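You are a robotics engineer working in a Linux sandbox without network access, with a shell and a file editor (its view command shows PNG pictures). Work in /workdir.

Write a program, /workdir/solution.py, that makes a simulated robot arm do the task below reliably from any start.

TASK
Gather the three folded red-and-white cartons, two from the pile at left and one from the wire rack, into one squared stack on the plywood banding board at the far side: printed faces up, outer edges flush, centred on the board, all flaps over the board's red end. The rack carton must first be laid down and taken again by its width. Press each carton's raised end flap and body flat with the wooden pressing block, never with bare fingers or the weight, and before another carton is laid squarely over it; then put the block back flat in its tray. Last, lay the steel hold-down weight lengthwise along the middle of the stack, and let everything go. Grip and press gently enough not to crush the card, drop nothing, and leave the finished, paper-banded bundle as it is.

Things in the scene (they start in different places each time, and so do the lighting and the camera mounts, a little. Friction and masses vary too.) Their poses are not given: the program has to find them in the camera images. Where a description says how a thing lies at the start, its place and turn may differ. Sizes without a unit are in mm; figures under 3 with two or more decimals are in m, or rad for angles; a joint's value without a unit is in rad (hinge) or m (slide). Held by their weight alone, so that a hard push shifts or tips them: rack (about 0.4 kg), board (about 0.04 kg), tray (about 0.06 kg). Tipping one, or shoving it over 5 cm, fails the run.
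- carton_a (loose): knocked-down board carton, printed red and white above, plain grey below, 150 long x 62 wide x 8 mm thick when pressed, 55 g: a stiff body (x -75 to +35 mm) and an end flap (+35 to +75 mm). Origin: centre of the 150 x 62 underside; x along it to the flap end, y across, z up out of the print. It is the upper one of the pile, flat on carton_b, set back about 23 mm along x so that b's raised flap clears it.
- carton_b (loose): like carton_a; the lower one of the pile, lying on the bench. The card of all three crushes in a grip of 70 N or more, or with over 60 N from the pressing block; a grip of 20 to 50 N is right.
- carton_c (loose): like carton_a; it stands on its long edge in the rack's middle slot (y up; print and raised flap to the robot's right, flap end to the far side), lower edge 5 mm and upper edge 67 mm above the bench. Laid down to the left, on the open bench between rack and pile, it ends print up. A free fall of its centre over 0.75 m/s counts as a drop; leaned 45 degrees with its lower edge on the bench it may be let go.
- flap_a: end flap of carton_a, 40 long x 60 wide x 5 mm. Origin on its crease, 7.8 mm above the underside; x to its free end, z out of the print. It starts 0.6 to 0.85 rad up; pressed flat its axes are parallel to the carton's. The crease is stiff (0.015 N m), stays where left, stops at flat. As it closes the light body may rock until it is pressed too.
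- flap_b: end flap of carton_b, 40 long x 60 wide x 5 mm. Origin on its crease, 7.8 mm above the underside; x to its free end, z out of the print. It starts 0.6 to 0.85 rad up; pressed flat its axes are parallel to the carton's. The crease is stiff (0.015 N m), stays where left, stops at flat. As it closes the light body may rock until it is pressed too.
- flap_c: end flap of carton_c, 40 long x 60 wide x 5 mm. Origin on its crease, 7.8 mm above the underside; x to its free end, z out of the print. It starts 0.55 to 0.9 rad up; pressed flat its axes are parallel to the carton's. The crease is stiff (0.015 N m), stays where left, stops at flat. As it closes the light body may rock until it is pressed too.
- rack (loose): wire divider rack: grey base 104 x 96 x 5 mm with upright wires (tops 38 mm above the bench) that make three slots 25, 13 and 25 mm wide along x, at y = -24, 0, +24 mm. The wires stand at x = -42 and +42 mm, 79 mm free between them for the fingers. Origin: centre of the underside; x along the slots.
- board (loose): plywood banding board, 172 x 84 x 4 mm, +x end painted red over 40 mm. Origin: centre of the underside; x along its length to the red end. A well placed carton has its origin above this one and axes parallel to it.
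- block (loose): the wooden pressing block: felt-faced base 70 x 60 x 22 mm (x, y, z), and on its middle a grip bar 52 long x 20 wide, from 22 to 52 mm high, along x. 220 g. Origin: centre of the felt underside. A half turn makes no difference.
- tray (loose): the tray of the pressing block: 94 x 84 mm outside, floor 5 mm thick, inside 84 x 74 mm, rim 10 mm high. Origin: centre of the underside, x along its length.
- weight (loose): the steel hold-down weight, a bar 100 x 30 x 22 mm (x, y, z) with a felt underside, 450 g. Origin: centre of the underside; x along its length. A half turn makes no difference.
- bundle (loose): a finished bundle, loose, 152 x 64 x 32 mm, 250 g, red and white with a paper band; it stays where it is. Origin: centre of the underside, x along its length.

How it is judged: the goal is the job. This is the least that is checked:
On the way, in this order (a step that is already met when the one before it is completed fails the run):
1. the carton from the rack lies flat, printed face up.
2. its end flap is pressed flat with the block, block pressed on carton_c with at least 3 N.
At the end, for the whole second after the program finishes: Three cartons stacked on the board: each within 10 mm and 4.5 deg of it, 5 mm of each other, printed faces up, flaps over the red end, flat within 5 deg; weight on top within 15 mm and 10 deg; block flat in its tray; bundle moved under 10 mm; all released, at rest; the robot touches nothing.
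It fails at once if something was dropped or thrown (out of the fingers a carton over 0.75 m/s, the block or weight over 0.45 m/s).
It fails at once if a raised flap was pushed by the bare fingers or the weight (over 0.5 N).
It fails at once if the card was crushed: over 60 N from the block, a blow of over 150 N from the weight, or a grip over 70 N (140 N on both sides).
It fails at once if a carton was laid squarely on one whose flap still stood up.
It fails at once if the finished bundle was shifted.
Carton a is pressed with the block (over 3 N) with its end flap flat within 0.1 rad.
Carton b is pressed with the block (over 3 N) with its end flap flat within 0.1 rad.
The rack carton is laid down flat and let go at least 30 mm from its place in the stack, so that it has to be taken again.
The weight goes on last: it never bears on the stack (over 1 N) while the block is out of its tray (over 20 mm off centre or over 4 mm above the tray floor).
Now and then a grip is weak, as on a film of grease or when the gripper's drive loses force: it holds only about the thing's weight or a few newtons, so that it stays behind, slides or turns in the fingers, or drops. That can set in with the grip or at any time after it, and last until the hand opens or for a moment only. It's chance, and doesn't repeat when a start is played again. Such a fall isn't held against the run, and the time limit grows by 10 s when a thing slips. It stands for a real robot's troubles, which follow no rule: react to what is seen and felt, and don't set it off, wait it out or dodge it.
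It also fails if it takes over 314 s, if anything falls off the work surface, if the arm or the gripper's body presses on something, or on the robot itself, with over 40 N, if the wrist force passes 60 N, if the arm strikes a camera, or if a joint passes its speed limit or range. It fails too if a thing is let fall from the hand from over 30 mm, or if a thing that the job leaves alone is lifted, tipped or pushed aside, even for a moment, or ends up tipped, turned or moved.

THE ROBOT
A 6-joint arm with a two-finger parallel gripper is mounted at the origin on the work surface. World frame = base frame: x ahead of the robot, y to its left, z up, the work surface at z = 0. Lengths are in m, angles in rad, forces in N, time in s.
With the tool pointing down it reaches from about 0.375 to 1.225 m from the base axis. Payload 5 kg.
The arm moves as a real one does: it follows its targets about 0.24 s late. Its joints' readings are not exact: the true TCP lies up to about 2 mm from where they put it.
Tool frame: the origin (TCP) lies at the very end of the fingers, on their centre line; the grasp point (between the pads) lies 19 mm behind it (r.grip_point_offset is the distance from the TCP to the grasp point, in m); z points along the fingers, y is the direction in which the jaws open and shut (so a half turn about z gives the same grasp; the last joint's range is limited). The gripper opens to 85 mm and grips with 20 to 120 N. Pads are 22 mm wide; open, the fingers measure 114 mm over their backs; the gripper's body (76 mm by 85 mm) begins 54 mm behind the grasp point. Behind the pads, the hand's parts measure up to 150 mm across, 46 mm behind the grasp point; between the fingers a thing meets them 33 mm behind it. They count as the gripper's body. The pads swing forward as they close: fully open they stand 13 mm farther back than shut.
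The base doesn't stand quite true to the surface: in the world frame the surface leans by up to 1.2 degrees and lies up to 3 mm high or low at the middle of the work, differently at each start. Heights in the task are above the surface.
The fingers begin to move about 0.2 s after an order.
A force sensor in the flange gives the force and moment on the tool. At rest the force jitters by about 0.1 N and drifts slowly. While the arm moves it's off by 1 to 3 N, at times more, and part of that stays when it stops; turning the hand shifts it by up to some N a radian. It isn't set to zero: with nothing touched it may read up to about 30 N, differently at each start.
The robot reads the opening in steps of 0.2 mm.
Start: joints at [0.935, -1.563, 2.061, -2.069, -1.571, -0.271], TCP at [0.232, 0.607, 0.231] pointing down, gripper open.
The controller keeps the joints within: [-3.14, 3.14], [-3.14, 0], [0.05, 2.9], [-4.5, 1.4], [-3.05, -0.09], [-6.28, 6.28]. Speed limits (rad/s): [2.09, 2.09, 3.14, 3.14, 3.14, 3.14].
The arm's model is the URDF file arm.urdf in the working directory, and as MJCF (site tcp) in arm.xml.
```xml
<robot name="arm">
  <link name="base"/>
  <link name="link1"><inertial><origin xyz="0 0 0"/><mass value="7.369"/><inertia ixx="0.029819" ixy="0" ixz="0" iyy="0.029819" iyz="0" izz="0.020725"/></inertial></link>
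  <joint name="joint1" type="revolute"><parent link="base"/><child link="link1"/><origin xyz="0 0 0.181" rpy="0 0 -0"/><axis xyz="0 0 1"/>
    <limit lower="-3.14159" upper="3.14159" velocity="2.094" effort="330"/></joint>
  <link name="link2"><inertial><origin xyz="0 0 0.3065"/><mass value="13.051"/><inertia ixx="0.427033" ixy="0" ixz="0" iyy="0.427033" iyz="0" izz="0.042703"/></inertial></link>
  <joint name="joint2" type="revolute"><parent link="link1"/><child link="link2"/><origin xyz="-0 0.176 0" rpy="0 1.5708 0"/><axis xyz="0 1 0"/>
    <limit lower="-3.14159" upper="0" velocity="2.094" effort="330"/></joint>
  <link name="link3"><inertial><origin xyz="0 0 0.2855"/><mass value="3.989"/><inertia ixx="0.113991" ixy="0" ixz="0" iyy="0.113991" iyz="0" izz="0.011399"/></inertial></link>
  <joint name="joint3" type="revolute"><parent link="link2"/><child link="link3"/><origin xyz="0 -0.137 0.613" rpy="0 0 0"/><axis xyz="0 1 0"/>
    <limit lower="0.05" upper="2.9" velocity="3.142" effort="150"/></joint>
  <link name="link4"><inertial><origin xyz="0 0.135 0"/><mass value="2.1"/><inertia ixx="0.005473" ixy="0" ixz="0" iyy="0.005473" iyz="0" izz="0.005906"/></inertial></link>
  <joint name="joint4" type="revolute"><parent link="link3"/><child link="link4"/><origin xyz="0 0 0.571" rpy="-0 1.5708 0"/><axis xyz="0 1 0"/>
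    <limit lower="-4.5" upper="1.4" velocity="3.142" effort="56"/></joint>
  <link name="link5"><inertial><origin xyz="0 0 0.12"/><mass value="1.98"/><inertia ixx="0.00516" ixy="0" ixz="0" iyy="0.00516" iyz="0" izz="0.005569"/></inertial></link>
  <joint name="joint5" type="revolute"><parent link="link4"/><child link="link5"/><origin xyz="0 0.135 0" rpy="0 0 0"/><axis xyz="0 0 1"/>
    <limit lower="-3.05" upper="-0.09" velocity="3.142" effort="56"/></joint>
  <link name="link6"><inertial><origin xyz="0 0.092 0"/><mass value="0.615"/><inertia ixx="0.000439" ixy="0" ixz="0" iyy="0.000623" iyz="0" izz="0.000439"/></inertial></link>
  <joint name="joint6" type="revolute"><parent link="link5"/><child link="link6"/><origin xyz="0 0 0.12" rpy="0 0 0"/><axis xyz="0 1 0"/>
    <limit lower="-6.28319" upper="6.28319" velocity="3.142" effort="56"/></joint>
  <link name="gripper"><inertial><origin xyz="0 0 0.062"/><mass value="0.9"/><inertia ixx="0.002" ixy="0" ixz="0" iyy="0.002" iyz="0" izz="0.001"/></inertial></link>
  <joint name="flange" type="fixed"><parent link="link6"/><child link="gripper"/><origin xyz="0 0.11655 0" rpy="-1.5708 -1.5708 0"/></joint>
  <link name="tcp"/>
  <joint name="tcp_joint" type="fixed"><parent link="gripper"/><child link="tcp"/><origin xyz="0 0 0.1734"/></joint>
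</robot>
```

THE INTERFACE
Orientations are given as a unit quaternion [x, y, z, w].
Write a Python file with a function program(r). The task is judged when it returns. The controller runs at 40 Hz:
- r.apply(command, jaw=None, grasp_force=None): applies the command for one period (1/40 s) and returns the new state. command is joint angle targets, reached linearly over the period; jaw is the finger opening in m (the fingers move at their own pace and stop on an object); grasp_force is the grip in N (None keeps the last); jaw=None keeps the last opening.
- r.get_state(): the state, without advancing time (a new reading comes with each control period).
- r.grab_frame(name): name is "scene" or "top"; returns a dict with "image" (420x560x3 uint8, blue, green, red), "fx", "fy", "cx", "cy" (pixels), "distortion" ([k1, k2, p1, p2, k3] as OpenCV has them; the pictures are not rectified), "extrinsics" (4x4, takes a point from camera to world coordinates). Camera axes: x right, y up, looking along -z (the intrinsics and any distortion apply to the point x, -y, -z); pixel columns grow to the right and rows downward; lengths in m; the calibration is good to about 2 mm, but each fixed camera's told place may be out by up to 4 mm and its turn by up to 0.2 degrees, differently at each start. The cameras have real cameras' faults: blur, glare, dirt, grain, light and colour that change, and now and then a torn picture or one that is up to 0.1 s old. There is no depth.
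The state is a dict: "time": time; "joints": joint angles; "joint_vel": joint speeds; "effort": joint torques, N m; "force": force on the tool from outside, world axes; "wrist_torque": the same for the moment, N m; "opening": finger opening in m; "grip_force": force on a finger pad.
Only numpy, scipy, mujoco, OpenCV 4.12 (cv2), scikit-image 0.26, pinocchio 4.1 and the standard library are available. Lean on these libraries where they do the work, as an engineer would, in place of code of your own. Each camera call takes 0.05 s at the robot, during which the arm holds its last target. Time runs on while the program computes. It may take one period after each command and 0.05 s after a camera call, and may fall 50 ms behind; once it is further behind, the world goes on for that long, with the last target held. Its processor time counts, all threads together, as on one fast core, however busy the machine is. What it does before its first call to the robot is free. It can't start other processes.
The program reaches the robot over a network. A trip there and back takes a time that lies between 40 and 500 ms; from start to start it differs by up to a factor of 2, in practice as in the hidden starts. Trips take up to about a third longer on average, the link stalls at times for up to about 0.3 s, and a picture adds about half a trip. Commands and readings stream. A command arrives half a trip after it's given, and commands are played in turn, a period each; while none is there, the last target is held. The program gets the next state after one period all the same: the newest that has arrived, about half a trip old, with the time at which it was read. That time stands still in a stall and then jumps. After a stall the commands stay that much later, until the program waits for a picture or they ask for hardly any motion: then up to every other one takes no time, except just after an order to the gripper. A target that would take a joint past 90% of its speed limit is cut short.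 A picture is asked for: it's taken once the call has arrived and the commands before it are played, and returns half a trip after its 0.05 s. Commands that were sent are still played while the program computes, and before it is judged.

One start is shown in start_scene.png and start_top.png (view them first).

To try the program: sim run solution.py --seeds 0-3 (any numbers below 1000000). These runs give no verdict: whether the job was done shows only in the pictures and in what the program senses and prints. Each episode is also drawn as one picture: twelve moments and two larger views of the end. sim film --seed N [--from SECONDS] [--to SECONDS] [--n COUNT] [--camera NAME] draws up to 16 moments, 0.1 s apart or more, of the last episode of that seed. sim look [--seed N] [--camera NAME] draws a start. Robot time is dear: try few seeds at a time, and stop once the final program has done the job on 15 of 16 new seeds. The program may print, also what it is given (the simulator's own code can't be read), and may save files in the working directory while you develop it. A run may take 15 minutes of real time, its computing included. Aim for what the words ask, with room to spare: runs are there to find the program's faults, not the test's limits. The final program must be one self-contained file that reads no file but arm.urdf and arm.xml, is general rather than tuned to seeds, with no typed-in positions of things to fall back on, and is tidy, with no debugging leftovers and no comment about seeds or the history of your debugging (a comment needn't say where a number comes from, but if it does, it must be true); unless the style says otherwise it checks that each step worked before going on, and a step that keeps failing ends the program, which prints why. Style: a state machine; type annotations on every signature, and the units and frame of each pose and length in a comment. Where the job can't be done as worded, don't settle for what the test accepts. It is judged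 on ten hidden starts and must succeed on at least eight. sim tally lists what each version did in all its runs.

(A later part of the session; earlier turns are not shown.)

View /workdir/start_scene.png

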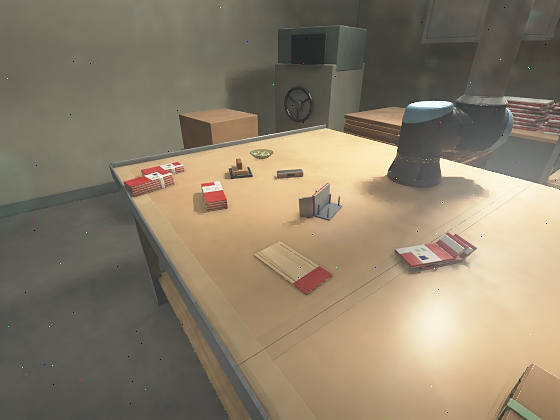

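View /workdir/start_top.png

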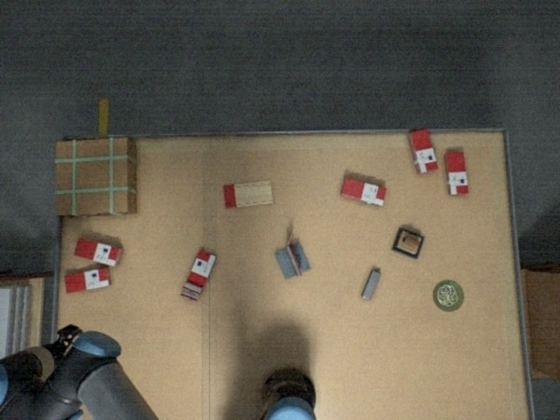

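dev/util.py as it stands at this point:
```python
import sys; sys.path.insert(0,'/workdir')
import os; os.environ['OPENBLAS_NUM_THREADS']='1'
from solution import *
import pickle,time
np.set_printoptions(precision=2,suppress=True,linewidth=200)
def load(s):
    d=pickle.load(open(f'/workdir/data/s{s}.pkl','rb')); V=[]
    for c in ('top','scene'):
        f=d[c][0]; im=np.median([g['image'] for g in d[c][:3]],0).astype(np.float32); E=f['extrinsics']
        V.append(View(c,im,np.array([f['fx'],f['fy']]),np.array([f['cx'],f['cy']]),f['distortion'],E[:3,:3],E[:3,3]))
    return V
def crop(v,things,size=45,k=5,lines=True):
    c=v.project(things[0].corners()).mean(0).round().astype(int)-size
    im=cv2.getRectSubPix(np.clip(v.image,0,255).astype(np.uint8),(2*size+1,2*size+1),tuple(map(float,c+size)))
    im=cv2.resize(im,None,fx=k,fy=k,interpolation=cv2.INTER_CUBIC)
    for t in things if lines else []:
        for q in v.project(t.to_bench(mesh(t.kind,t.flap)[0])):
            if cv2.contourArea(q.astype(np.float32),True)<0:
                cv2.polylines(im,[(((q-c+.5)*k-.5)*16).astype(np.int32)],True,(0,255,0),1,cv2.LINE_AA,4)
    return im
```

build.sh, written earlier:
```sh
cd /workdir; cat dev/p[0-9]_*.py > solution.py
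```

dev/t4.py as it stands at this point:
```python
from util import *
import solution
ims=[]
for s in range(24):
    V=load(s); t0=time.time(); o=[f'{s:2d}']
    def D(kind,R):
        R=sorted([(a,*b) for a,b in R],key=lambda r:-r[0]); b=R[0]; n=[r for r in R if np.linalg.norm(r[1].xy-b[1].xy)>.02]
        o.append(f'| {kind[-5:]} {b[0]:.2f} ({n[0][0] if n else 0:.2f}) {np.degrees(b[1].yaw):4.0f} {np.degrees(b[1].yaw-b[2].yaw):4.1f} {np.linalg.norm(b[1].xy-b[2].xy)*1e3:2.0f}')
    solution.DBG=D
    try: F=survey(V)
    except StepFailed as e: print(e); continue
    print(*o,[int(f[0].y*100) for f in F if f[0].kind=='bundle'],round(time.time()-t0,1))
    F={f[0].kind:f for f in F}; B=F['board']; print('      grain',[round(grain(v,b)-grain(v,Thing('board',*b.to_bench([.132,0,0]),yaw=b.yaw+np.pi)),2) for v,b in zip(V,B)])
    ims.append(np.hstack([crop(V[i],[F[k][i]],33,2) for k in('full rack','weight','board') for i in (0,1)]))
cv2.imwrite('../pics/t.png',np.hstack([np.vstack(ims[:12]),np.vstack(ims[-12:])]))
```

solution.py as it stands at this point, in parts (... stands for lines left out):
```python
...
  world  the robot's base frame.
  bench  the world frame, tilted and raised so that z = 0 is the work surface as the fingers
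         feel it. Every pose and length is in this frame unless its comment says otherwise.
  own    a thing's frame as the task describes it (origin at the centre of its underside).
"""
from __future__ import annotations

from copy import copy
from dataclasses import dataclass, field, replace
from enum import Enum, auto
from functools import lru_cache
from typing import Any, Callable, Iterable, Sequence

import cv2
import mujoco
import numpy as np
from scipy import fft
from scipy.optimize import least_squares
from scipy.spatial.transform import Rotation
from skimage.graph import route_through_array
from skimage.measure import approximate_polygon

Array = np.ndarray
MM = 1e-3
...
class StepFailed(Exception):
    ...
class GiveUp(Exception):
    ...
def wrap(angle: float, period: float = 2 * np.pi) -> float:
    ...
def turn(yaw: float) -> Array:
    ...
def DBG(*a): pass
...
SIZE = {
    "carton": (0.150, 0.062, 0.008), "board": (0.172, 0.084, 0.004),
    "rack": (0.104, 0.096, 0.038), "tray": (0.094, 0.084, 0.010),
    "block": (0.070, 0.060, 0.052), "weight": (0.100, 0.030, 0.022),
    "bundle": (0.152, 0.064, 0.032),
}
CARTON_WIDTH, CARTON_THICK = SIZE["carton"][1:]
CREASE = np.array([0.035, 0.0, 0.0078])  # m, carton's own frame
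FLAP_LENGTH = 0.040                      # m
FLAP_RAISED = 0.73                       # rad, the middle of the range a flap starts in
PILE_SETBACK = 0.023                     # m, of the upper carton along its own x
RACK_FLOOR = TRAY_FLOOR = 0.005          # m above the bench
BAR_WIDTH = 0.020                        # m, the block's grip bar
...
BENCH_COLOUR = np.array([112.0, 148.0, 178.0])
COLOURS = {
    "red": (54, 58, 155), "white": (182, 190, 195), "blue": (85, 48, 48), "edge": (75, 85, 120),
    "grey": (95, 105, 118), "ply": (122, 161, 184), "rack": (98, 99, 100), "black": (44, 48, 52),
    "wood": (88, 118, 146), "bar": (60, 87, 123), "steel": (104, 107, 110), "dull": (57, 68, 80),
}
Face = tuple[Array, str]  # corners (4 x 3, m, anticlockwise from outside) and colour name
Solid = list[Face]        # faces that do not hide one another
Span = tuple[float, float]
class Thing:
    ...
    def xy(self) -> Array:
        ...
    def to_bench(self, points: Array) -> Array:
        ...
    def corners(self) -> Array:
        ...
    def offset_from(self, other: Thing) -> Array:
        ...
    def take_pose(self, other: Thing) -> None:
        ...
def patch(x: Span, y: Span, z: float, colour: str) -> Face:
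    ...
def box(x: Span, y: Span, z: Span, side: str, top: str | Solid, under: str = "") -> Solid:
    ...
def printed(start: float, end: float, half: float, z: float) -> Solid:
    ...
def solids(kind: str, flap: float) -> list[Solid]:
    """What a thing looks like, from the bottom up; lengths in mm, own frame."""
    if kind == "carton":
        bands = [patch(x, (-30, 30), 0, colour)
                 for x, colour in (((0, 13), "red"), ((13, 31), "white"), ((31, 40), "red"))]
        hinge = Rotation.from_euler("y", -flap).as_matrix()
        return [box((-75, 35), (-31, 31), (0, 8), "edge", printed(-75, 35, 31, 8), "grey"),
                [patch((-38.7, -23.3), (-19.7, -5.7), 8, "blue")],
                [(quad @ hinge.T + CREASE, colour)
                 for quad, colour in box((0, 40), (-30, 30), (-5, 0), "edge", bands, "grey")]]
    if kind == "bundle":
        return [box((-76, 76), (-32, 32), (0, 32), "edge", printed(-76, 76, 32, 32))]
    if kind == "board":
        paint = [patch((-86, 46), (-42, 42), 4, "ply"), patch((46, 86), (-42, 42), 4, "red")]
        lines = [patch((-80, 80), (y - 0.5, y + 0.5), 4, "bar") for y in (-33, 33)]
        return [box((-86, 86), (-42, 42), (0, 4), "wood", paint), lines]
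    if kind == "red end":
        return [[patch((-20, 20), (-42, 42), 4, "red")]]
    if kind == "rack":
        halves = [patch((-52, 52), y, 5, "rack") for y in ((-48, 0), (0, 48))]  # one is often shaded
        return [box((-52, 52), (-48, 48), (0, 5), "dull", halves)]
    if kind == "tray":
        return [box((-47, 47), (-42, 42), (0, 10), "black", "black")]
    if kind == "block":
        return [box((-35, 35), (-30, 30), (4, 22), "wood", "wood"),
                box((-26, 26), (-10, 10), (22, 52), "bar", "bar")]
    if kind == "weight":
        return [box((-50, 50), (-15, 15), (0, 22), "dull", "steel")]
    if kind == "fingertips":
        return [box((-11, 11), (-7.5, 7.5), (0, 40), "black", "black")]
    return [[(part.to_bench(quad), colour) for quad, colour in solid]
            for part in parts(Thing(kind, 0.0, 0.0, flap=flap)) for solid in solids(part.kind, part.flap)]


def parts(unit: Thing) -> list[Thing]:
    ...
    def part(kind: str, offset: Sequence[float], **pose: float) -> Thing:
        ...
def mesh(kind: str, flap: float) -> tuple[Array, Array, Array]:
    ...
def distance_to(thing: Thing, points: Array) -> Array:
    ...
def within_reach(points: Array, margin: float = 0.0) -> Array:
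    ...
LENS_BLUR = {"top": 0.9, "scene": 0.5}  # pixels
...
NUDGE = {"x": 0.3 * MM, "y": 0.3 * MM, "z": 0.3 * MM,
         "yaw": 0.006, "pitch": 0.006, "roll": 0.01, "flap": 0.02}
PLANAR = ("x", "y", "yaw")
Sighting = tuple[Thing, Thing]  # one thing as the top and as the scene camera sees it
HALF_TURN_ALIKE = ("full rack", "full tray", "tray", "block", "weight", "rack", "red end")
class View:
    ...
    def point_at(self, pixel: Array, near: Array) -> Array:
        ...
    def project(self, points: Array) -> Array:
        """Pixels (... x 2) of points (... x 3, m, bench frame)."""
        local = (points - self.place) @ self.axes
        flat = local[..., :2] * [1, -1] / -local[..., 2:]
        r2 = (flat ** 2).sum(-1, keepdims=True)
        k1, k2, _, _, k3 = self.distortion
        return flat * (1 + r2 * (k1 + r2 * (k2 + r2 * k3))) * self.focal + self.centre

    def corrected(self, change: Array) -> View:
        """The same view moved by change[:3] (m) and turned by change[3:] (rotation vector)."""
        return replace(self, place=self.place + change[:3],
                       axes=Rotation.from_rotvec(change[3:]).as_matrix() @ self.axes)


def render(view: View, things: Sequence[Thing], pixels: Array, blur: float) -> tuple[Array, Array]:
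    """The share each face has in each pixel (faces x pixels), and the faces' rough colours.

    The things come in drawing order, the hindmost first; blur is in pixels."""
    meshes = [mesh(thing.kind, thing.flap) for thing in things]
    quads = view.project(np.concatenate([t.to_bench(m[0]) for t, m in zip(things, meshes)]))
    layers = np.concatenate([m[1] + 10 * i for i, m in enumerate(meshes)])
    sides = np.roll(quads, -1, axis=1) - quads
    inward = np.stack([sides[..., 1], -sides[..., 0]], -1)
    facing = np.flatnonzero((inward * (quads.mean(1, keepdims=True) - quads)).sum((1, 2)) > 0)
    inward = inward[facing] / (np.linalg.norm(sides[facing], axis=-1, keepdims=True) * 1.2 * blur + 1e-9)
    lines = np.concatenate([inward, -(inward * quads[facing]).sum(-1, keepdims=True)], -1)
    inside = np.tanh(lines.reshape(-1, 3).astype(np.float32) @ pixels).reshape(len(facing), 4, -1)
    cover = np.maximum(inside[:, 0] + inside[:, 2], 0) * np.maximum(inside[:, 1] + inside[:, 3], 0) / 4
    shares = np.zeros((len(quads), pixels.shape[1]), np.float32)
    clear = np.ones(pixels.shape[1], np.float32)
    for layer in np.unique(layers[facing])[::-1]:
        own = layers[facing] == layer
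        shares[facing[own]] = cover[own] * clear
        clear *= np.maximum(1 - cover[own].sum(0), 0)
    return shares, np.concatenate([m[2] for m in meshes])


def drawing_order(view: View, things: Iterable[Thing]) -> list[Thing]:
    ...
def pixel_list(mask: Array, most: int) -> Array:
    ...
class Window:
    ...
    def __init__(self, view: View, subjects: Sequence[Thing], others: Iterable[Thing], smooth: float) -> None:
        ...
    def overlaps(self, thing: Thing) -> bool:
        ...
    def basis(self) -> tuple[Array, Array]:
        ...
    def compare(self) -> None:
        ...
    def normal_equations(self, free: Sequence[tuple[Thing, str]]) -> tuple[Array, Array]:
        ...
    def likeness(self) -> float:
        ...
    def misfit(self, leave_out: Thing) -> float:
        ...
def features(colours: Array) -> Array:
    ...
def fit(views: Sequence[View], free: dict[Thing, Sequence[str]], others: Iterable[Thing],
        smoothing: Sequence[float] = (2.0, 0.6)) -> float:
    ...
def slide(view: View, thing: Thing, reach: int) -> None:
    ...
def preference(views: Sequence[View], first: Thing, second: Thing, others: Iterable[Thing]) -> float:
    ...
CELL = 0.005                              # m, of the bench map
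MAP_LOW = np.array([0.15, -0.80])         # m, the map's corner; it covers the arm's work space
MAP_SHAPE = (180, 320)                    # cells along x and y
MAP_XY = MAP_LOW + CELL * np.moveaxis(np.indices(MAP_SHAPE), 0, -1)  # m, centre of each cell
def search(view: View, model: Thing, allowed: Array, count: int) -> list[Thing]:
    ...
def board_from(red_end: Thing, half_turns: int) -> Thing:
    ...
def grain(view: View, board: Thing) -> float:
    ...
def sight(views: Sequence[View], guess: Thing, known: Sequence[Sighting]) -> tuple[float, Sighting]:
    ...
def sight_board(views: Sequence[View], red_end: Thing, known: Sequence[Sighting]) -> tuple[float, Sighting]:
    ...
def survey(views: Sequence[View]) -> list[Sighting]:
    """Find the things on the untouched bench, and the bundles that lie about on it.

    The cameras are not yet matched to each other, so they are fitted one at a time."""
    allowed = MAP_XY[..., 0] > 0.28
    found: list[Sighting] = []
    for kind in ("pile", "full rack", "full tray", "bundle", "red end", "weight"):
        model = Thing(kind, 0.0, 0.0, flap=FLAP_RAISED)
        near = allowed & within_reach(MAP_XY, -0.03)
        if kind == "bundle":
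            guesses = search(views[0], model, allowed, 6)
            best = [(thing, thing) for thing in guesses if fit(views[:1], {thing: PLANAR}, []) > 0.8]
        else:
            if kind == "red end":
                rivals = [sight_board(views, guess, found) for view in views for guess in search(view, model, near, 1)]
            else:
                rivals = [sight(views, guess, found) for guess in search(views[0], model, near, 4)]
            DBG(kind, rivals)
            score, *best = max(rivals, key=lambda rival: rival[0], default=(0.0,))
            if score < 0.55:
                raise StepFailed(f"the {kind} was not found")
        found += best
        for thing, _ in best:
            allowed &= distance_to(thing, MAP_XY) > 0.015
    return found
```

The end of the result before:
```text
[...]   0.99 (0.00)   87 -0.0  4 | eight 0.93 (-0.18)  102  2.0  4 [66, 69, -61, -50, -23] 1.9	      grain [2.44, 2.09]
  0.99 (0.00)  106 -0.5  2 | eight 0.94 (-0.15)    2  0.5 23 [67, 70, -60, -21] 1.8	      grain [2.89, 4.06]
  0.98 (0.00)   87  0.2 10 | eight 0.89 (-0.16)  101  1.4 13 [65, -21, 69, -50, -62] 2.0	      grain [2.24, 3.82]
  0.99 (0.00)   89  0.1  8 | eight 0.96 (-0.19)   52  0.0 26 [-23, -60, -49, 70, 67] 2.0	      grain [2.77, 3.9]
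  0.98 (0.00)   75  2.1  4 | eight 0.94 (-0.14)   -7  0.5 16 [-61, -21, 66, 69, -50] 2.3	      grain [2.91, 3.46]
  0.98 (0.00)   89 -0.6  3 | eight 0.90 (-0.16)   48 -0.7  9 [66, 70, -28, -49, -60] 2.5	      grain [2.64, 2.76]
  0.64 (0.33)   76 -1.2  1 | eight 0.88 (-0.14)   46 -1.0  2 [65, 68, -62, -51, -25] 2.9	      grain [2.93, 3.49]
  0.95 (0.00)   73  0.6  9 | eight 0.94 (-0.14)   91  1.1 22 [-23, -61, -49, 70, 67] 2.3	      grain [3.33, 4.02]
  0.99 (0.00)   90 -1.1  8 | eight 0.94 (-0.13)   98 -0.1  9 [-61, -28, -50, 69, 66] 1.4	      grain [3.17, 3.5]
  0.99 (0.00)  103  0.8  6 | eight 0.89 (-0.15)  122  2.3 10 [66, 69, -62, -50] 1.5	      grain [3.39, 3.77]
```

```bash
cd /workdir/dev; sed -i 's/if score < 0.55:/if score < 0.45:/' p2_vision.py
sed -i '/approximate_polygon/d; s/^from scipy.optimize/from scipy.ndimage import gaussian_filter1d\nfrom scipy.optimize/; s/^from copy import copy/from collections import deque\nfrom copy import copy/' p0_head.py
cat > p3_calib.py <<'E'

# ------------------------------------------------------------------------------- calibration

WORK_MIDDLE = np.array([0.6, 0.0, 0.0])  # m, world frame: the point the bench frame tilts about


class Calibration:
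    """The bench plane and the two cameras' mounting errors, from sightings and touches."""

    # Spreads of the bench's height (m) and two tilts (rad), then each camera's place and turn.
    SPREAD = np.array([2.5 * MM, 0.010, 0.010] + 2 * ([2.5 * MM] * 3 + [0.002] * 3))

    def __init__(self) -> None:
        self.values = np.zeros(15)
        self.covariance = np.diag(self.SPREAD ** 2)
        self.told: dict[str, View] = {}                    # the cameras as told, world frame
        self.marks: list[tuple[Array, Array, float]] = []  # point (m), its pixel in each view, spread
        self.tips: list[tuple[Array, Array]] = []          # fingertips (m, world), scene pixel
        self.touches: list[Array] = []                     # points of the bench (m, world)

    @property
    def axes(self) -> Array:
        """Rotation from the bench frame to the world frame."""
        return Rotation.from_rotvec([self.values[1], self.values[2], 0]).as_matrix()

    def to_world(self, point: Array) -> Array:
        return (point - WORK_MIDDLE) @ self.axes.T + WORK_MIDDLE + [0, 0, self.values[0]]

    def to_bench(self, point: Array) -> Array:
        return (point - WORK_MIDDLE - [0, 0, self.values[0]]) @ self.axes + WORK_MIDDLE

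    def view(self, name: str) -> View:
        """A camera's newest picture, with its corrected pose in the bench frame."""
        told = self.told[name]
        error = self.values[3:9] if name == "top" else self.values[9:]
        return replace(told, place=self.to_bench(told.place + error[:3]),
                       axes=self.axes.T @ Rotation.from_rotvec(error[3:]).as_matrix() @ told.axes)

    def views(self) -> list[View]:
        return [self.view("top"), self.view("scene")]

    def set_marks(self, sightings: Sequence[Sighting]) -> None:
        """Take the things that both cameras saw as landmarks."""
        self.marks = []
        for pair in sightings:
            if pair[0].kind in LANDMARKS:
                point, spread = LANDMARKS[pair[0].kind]
                pixels = [view.project(thing.to_bench(point)) for view, thing in zip(self.views(), pair)]
                self.marks.append((pair[0].to_bench(point), np.array(pixels), spread))

    def solve(self) -> None:
        points, pixels, spreads = (np.array(column) for column in zip(*self.marks))

        def residuals(unknowns: Array) -> Array:
            self.values = unknowns[:15] * self.SPREAD
            moved = points + np.pad(unknowns[15:].reshape(-1, 2) * MM, ((0, 0), (0, 1)))
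            views = self.views()
            seen = [((view.project(moved) - pixels[:, i]) / spreads[:, None]).ravel() for i, view in enumerate(views)]
            tips = [(views[1].project(self.to_bench(tip)) - pixel) / 0.4 for tip, pixel in self.tips]
            optical = np.concatenate(seen + tips)
            felt = [self.to_bench(touch)[2] / (0.1 * MM) for touch in self.touches]
            return np.concatenate([unknowns[:15], optical / (1 + (optical / 2) ** 2) ** 0.25, felt])

        result = least_squares(residuals, np.r_[self.values / self.SPREAD, np.zeros(2 * len(points))],
                               method="lm", max_nfev=600, xtol=1e-4)
        self.values = result.x[:15] * self.SPREAD
        self.covariance = np.linalg.inv(result.jac.T @ result.jac)[:15, :15] * np.outer(self.SPREAD, self.SPREAD)

    def height_doubt(self, xy: Array) -> float:
        """One standard deviation (m) of the bench's height at a place (m, bench frame)."""
        slope = np.array([1.0, xy[1] - WORK_MIDDLE[1], WORK_MIDDLE[0] - xy[0]])
        return float(np.sqrt(slope @ self.covariance[:3, :3] @ slope))


# For each kind, its best-seen point (m, own frame) and how well it is seen (pixels).
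LANDMARKS = {"pile": ((-0.025, 0, 0.016), 0.3), "board": ((0.05, 0, 0.004), 0.3),
             "full rack": ((0, 0, 0.01), 1.0), "full tray": ((0, 0, 0.015), 0.6),
             "weight": ((0, 0, 0.018), 0.6)}


def torn(first: Array, second: Array) -> bool:
    """Whether two pictures of a still scene differ by a band of shifted rows."""
    def detail(image: Array) -> Array:
        grey = cv2.GaussianBlur(np.log(image.mean(-1) + 20), (0, 0), 1.0)
        return cv2.Sobel(grey, -1, 1, 0)

    one, two = detail(first), detail(second)
    change, amount = (np.convolve(rows.sum(1), np.ones(8), "valid") for rows in ((one - two) ** 2, one ** 2 + two ** 2))
    return bool(np.any(change / amount > 0.25 + 1.5 * np.median(change / amount)))


def photograph(r: Any, name: str) -> View:
    """A camera's view of the still scene, with its pose as told, in the world frame."""
    frames = [r.grab_frame(name) for _ in range(2)]
    images = [frame["image"].astype(np.float32) for frame in frames]
    if torn(*images):
        images.append(r.grab_frame(name)["image"].astype(np.float32))
        images = [np.sum(images, 0) - np.max(images, 0) - np.min(images, 0)]
    frame = frames[0]
    pose = np.asarray(frame["extrinsics"])
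    return View(name, np.mean(images, 0), np.array([frame["fx"], frame["fy"]]),
                np.array([frame["cx"], frame["cy"]]), np.asarray(frame["distortion"]), pose[:3, :3], pose[:3, 3])

E
cat > p4_arm.py <<'E'

# --------------------------------------------------------------------------------------- arm

PERIOD = 1 / 40       # s
GRIP = 25.0           # N; light enough that a held thing slides before it is crushed
JAW_SPEED = 0.07      # m/s
INNER_RADIUS = 0.39   # m from the base axis; the hand travels outside it
TRAVEL_HEIGHT = 0.10  # m, of the empty hand: above everything on the bench
BUMP = 35.0           # N of unexpected force that stops a move


def hand_pose(xy: Sequence[float], z: float, yaw: float, roll: float = 0.0) -> Array:
    """TCP x, y, z (m), yaw of the tool's x and roll about it from straight down (rad); bench frame."""
    return np.array([xy[0], xy[1], z, yaw, roll])


def raised(pose: Array, z: float) -> Array:
    """The same hand pose at height z (m)."""
    return hand_pose(pose, z, *pose[3:])


def pad_retreat(opening: float) -> float:
    """How far (m) the fingertips stand behind the TCP at an opening (m); they swing on links."""
    link, shut = 0.0575, -0.0057
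    return float(np.sqrt(link ** 2 - shut ** 2) - np.sqrt(link ** 2 - (shut + opening / 2) ** 2))


class Arm:
    """Streams hand poses (see hand_pose) to the robot and watches its force and grip."""

    def __init__(self, r: Any, calibration: Calibration) -> None:
        self.r, self.calibration = r, calibration
        self.model = mujoco.MjModel.from_xml_path("arm.xml")
        self.data = mujoco.MjData(self.model)
        self.state = r.get_state()
        self.joints = np.array(self.state["joints"])  # the last target
        place, axes = self.forward(self.joints)
        self.pose = hand_pose(place, place[2], np.arctan2(axes[1, 0], axes[0, 0]))  # the last target
        self.jaw = float(min(self.state["opening"], 0.085))
        self.gripped_width: float | None = None
        self.forces: deque[Array] = deque([np.array(self.state["force"])], maxlen=12)

    def forward(self, joints: Array) -> tuple[Array, Array]:
        """TCP place (m) and axes in the world frame."""
        self.data.qpos[:] = joints
        mujoco.mj_kinematics(self.model, self.data)
        return self.data.site_xpos[0].copy(), self.data.site_xmat[0].reshape(3, 3).copy()

    def inverse(self, pose: Array) -> Array:
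        """The joint angles, next to the last target, that give a hand pose."""
        place = self.calibration.to_world(pose[:3])
        axes = self.calibration.axes @ Rotation.from_euler("ZX", [pose[3], pose[4] + np.pi]).as_matrix()
        joints, jacobian = self.joints.copy(), np.zeros((6, 6))
        for _ in range(30):
            here, facing = self.forward(joints)
            error = np.r_[place - here, Rotation.from_matrix(axes @ facing.T).as_rotvec()]
            if np.abs(error).max() < 1e-5:
                return joints
            mujoco.mj_comPos(self.model, self.data)
            mujoco.mj_jacSite(self.model, self.data, jacobian[:3], jacobian[3:], 0)
            change = np.linalg.solve(jacobian, error)
            joints += change * min(1.0, 0.4 / np.abs(change).max())
        raise GiveUp("a pose is out of the arm's reach")

    def skeleton(self, pose: Array) -> Array:
        """Points (m, world frame) along the arm from the elbow to the TCP, at a hand pose."""
        tcp, _ = self.forward(self.inverse(pose))
        joints = np.vstack([self.data.xpos[3:], tcp])
        return np.concatenate([np.linspace(a, b, 8) for a, b in zip(joints, joints[1:])])

    def felt_place(self) -> Array:
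        """The TCP (m, bench frame) by the newest joint readings."""
        return self.calibration.to_bench(self.forward(self.state["joints"])[0])

    def usual_force(self) -> Array:
        """The force (N, world axes) of the last few readings."""
        return np.median(self.forces, axis=0)

    def step(self, pose: Array) -> None:
        self.pose, self.joints = pose, self.inverse(pose)
        self.state = self.r.apply(self.joints, self.jaw, GRIP)
        self.forces.append(np.array(self.state["force"]))
        if self.gripped_width is not None and self.state["opening"] < self.gripped_width - 4 * MM:
            self.gripped_width = None
            raise StepFailed("the thing slipped out of the fingers")

    def wait(self, done: Callable[[], bool], limit: float) -> bool:
        """Hold still until `done`, for at most `limit` (s)."""
        for _ in range(round(limit / PERIOD)):
            if done():
                return True
            self.step(self.pose)
        return done()

    def pause(self, duration: float) -> None:
        self.wait(lambda: False, duration)

    def settle(self, within: float = 0.3 * MM) -> None:
        self.wait(lambda: bool(np.linalg.norm(self.felt_place() - self.pose[:3]) < within), 1.5)

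    def move(self, *legs: Array, speed: float = 0.3) -> None:
        """Run through legs, each a pose or a row of poses, at a mean speed (m/s); corners blend."""
        start, total, clock, last = self.pose, 0.0, [], 0.0
        for leg in legs:
            path = np.vstack([start, leg])
            steps = np.abs(np.diff(path, axis=0))
            length = np.linalg.norm(steps[:, :3], axis=1)
            swing = steps[:, 3:].sum() + abs(np.ptp(np.arctan2(path[:, 1], path[:, 0])))
            duration = max(length.sum() / speed, swing / 1.3, np.sqrt(length.sum() / (0.4 * speed)), 0.1)
            begin = total - 0.3 * min(last, duration)
            along = np.r_[0, np.cumsum(length + 1e-9)]
            clock.append((begin, duration, along / along[-1], path - start))
            start, total, last = path[-1], begin + duration, duration
        times = np.arange(1, np.ceil(total / PERIOD) + 1) * PERIOD
        poses = np.tile(self.pose, (len(times), 1))
        for begin, duration, along, path in clock:
            share = np.clip((times - begin) / duration, 0, 1)
            share = share ** 3 * (10 - 15 * share + 6 * share ** 2)
            poses += np.transpose([np.interp(share, along, column) for column in path.T])
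        radius = np.linalg.norm(poses[:, :2], axis=1, keepdims=True)
        poses[:, :2] *= np.maximum(min(INNER_RADIUS, radius[0, 0], radius[-1, 0]) / radius, 1)
        usual = self.usual_force()
        for pose in poses:
            self.step(pose)
            push = self.forces[-1] - usual
            if np.linalg.norm(push) > BUMP and push[2] > 0 and not self.pressed_at(usual):
                place = self.felt_place()
                self.step(hand_pose(place, max(place[2] + 2 * MM, pose[2]), *pose[3:]))
                raise StepFailed("the hand bumped into something")

    def pressed_at(self, usual: Array) -> bool:
        return False

    def touch(self, lowest: float, force: float, lead: float) -> float | None:
        """Sink until `force` (N) pushes back; returns the TCP's height (m), or None at `lowest` (m).

        The arm is stiff and its readings are late, so the target is never more than `lead` (m)
        below the last height that was felt to be free. That bounds the force, whatever the delay."""
        self.settle(max(lead, 0.3 * MM))
        usual = self.usual_force()[2]
        for _ in range(round(30 / PERIOD)):
            height = self.felt_place()[2]
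            if self.forces[-1][2] - usual > force:
                self.step(raised(self.pose, height + 0.15 * MM))
                return float(height)
            if height < lowest + 0.1 * MM:
                break
            target = max(height - lead, self.pose[2] - 3 * lead * PERIOD, lowest)
            self.step(raised(self.pose, min(target, self.pose[2])))
        return None

    def ramp_jaw(self, opening: float) -> None:
        while self.jaw != opening:
            stride = JAW_SPEED * PERIOD
            self.jaw = opening if abs(opening - self.jaw) < stride else self.jaw + np.copysign(stride, opening - self.jaw)
            self.step(self.pose)

    def grip(self, width: float) -> None:
        """Close on a thing `width` (m) wide, and check that it is there and firmly held."""
        self.pause(0.3)
        self.ramp_jaw(max(width - 8 * MM, 0.0))
        firm = self.wait(lambda: self.state["grip_force"] > 0.7 * GRIP
                         and self.state["opening"] < width + 2.5 * MM, 1.6)
        if not firm or self.state["opening"] < width - 2.5 * MM:
            raise StepFailed(f"no firm grip: {self.state['grip_force']:.0f} N at {self.state['opening'] / MM:.0f} mm")
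        self.gripped_width = width

    def release(self, opening: float) -> None:
        """Open the fingers to `opening` (m) and wait until they are nearly there."""
        self.gripped_width = None
        self.jaw = max(self.jaw, min(self.state["opening"], opening))
        self.ramp_jaw(opening)
        if not self.wait(lambda: self.state["opening"] > opening - 6 * MM, 3.0):
            raise StepFailed("the fingers did not open")

    def nearest_yaw(self, yaw: float, turn_after: float = 0.0) -> float:
        """The handiest of the hand yaws (rad) that grip alike, given a turn still to be made."""
        options = wrap(yaw, np.pi) + np.pi * np.arange(-1, 2)
        return float(min(options, key=lambda option: abs(option - self.pose[3])
                         + 10 * max(abs(option) - 3.6, abs(option + turn_after) - 3.6, 0)))

    def go_over(self, pose: Array, opening: float) -> None:
        """Bring the empty hand, open by `opening` (m), down to a pose from above."""
        self.jaw = opening
        self.move(raised(self.pose, max(self.pose[2], TRAVEL_HEIGHT)), raised(pose, TRAVEL_HEIGHT))
        self.move(pose, speed=0.2)

E
python - <<'E'
s=open('p4_arm.py').read()
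s=s.replace(" and push[2] > 0 and not self.pressed_at(usual):"," and push[2] > 0:").replace('''    def pressed_at(self, usual: Array) -> bool:
        return False

''','')
open('p4_arm.py','w').write(s)
s=open('p2_vision.py').read()
i=s.index('    def corrected('); j=s.index('\ndef render')
s=s[:i].rstrip()+'\n\n'+s[j:]
open('p2_vision.py','w').write(s)
E
cat > wrap.py <<'E'


# ---- development wrapper
import pickle as _pk, time as _tm, traceback as _tb
_program = program
_F = open('/workdir/data/log_@SEED@.txt', 'w'); _P = open('/workdir/data/pics_@SEED@.pkl', 'wb')
class _R:
    def __init__(s, r): s.r = r; s.grip_point_offset = r.grip_point_offset; s.t = 0
    def get_state(s): return s.r.get_state()
    def grab_frame(s, n): return s.r.grab_frame(n)
    def apply(s, q, jaw=None, f=None):
        st = s.r.apply(q, jaw, f); s.t = st['time']
        a = _A[0]
        _F.write('%.3f %.5f %.5f %.5f %.3f %.3f %.5f %.2f %.2f %.2f %.5f %.5f %.2f %.3f %.3f %.3f\n' % (st['time'], *a.pose, a.calibration.to_bench(a.forward(st['joints'])[0])[2], *st['force'], jaw, st['opening'], st['grip_force'], *st['wrist_torque'])); _F.flush()
        return st
_A = []; _RR = []
_init = Arm.__init__
def _i(self, *a): _init(self, *a); _A.append(self)
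Arm.__init__ = _i
def _fmt(x):
    if isinstance(x, Thing): return '%s(%.1f %.1f %.1f y%.1f p%.1f r%.1f f%.2f)' % (x.kind, x.x*1e3, x.y*1e3, x.z*1e3, *np.degrees([x.yaw, x.pitch, x.roll]), x.flap)
    if isinstance(x, np.ndarray): return np.array2string(x, precision=2, suppress_small=True, max_line_width=200)
    if isinstance(x, float): return '%.2f' % x
    return str(x)
def DBG(*a):
    if len(a) == 2 and isinstance(a[1], list): return
    if a[0] == 'pic': _pk.dump((_RR[0].t, a[1], [{**vars(v), 'image': v.image.astype(np.uint8)} for v in a[2]], [dict(vars(t)) for t in a[3]]), _P); _P.flush(); return
    print('%.1f' % _RR[0].t, *map(_fmt, a))
def program(r):
    _RR.append(_R(r))
    try: _program(_RR[0])
    except Exception: print(_tb.format_exc())
E
cat > go.sh <<'E'
cd /workdir; sh dev/build.sh
for s in "$@"; do ( cat solution.py; sed "s/@SEED@/$s/g" dev/wrap.py ) > dev/run_$s.py; done
echo "$@" | tr ' ' '\n' | xargs -P 4 -I{} sh -c 'sim run dev/run_{}.py --seeds {} > data/out_{}.txt 2>&1; rm dev/run_{}.py'
E
cat > p5_job.py <<'E'
def program(r):
    cal=Calibration(); arm=Arm(r,cal)
    cal.told={n:photograph(r,n) for n in ('top','scene')}
    S=survey(cal.views()); cal.set_marks(S); cal.solve(); DBG('cal',cal.values*1e3)
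    for xy,k in (((.45,.15),0),((.62,.25),1),((.42,-.2),.5)):
        xy=np.array(xy); d=cal.view('scene').place[:2]-xy
        DBG('doubt',cal.height_doubt(xy)*1e3)
        arm.go_over(hand_pose(xy,3.5*cal.height_doubt(xy)+.001,arm.nearest_yaw(np.arctan2(d[1],d[0])+k*np.pi/2)),0.0)
        h=arm.touch(-.02,3,.0006); DBG('touch',h*1e3); cal.touches.append(cal.to_world(np.r_[xy,h]))
        arm.move(raised(arm.pose,h+.02)); arm.settle(); cal.told['scene']=photograph(r,'scene')
        DBG('pic','tips',cal.views(),[Thing('fingertips',*arm.pose[:4])])
        cal.solve(); DBG('cal',cal.values*1e3)
E
cat > pics.py <<'E'
from util import *
def readpics(s):
    f=open(f'/workdir/data/pics_{s}.pkl','rb'); o=[]
    while True:
        try: t,n,V,T=pickle.load(f)
        except EOFError: return o
        o.append((t,n,[View(**{**v,'image':v['image'].astype(np.float32)}) for v in V],[Thing(**x) for x in T]))
E
sh go.sh 0 3; cat ../data/out_0.txt ../data/out_3.txt; python - <<'E'
from pics import *
cv2.imwrite('../pics/t.png',np.vstack([np.hstack([crop(V[1],T,30,8,l) for t,n,V,T in readpics(s)]) for s,l in ((0,False),(3,False),(3,True))]))
E
```

View /workdir/pics/t.png

```text
seed 0: ran (44.99 s, 1.36 s of it while the program computed)
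  peaks (forces smoothed over 0.04 s; joint_speed as a share of its limit): {'wrist_N': 31.43, 'joint_speed': 0.74}
  printed:
    0.0 cal [ 2.46 15.39  5.23 -2.21 -1.   -0.82 -0.9   1.86  0.32  2.2   1.03 -1.64  0.28 -1.2   0.1 ]
    0.0 doubt 2.31
    18.9 touch -1.28
    20.1 cal [ 1.42 15.11  3.98 -2.38 -1.15 -0.81 -1.03  1.98  0.41  2.37  1.19 -2.1   0.36 -1.45  0.02]
    20.1 doubt 1.05
    30.3 touch 0.58
    31.6 cal [ 1.71 16.02  1.15 -2.25 -1.   -0.75 -0.94  1.86  0.39  2.25  1.05 -1.98  0.52 -1.56  0.04]
    31.6 doubt 1.12
    41.1 touch 1.70
    42.3 cal [ 2.9  11.   -1.65 -2.36 -1.13 -0.98 -1.04  1.89  0.87  2.36  1.16 -1.63 -0.67 -1.61 -0.45]
seed 0 drawn, picture: /workdir/pics/film_50_0.png
1 run
seed 3: ran (42.21 s, 1.19 s of it while the program computed)
  peaks (forces smoothed over 0.04 s; joint_speed as a share of its limit): {'wrist_N': 31.92, 'joint_speed': 0.74}
  printed:
    0.0 cal [ -1.22   3.05 -10.65  -0.27   0.58  -0.36   0.54   0.3   -0.22   0.26  -0.59   1.59  -0.85   0.75   0.52]
    0.0 doubt 2.29
    18.2 touch -2.45
    19.4 cal [ -3.26   2.43 -12.78  -0.59   0.3   -0.33   0.3    0.53  -0.08   0.58  -0.3    0.66  -0.72   0.25   0.37]
    19.4 doubt 1.04
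    27.0 touch 1.85
    28.2 cal [ -2.42   5.72 -21.54  -0.16   0.77  -0.07   0.66   0.07  -0.06   0.14  -0.78   0.89  -0.21  -0.18   0.39]
    28.2 doubt 1.15
    38.6 touch -0.02
    39.8 cal [ -2.44   5.77 -21.52  -0.15   0.78  -0.07   0.66   0.07  -0.07   0.14  -0.78   0.89  -0.2   -0.18   0.4 ]
seed 3 drawn, picture: /workdir/pics/film_51_3.png
1 run
```

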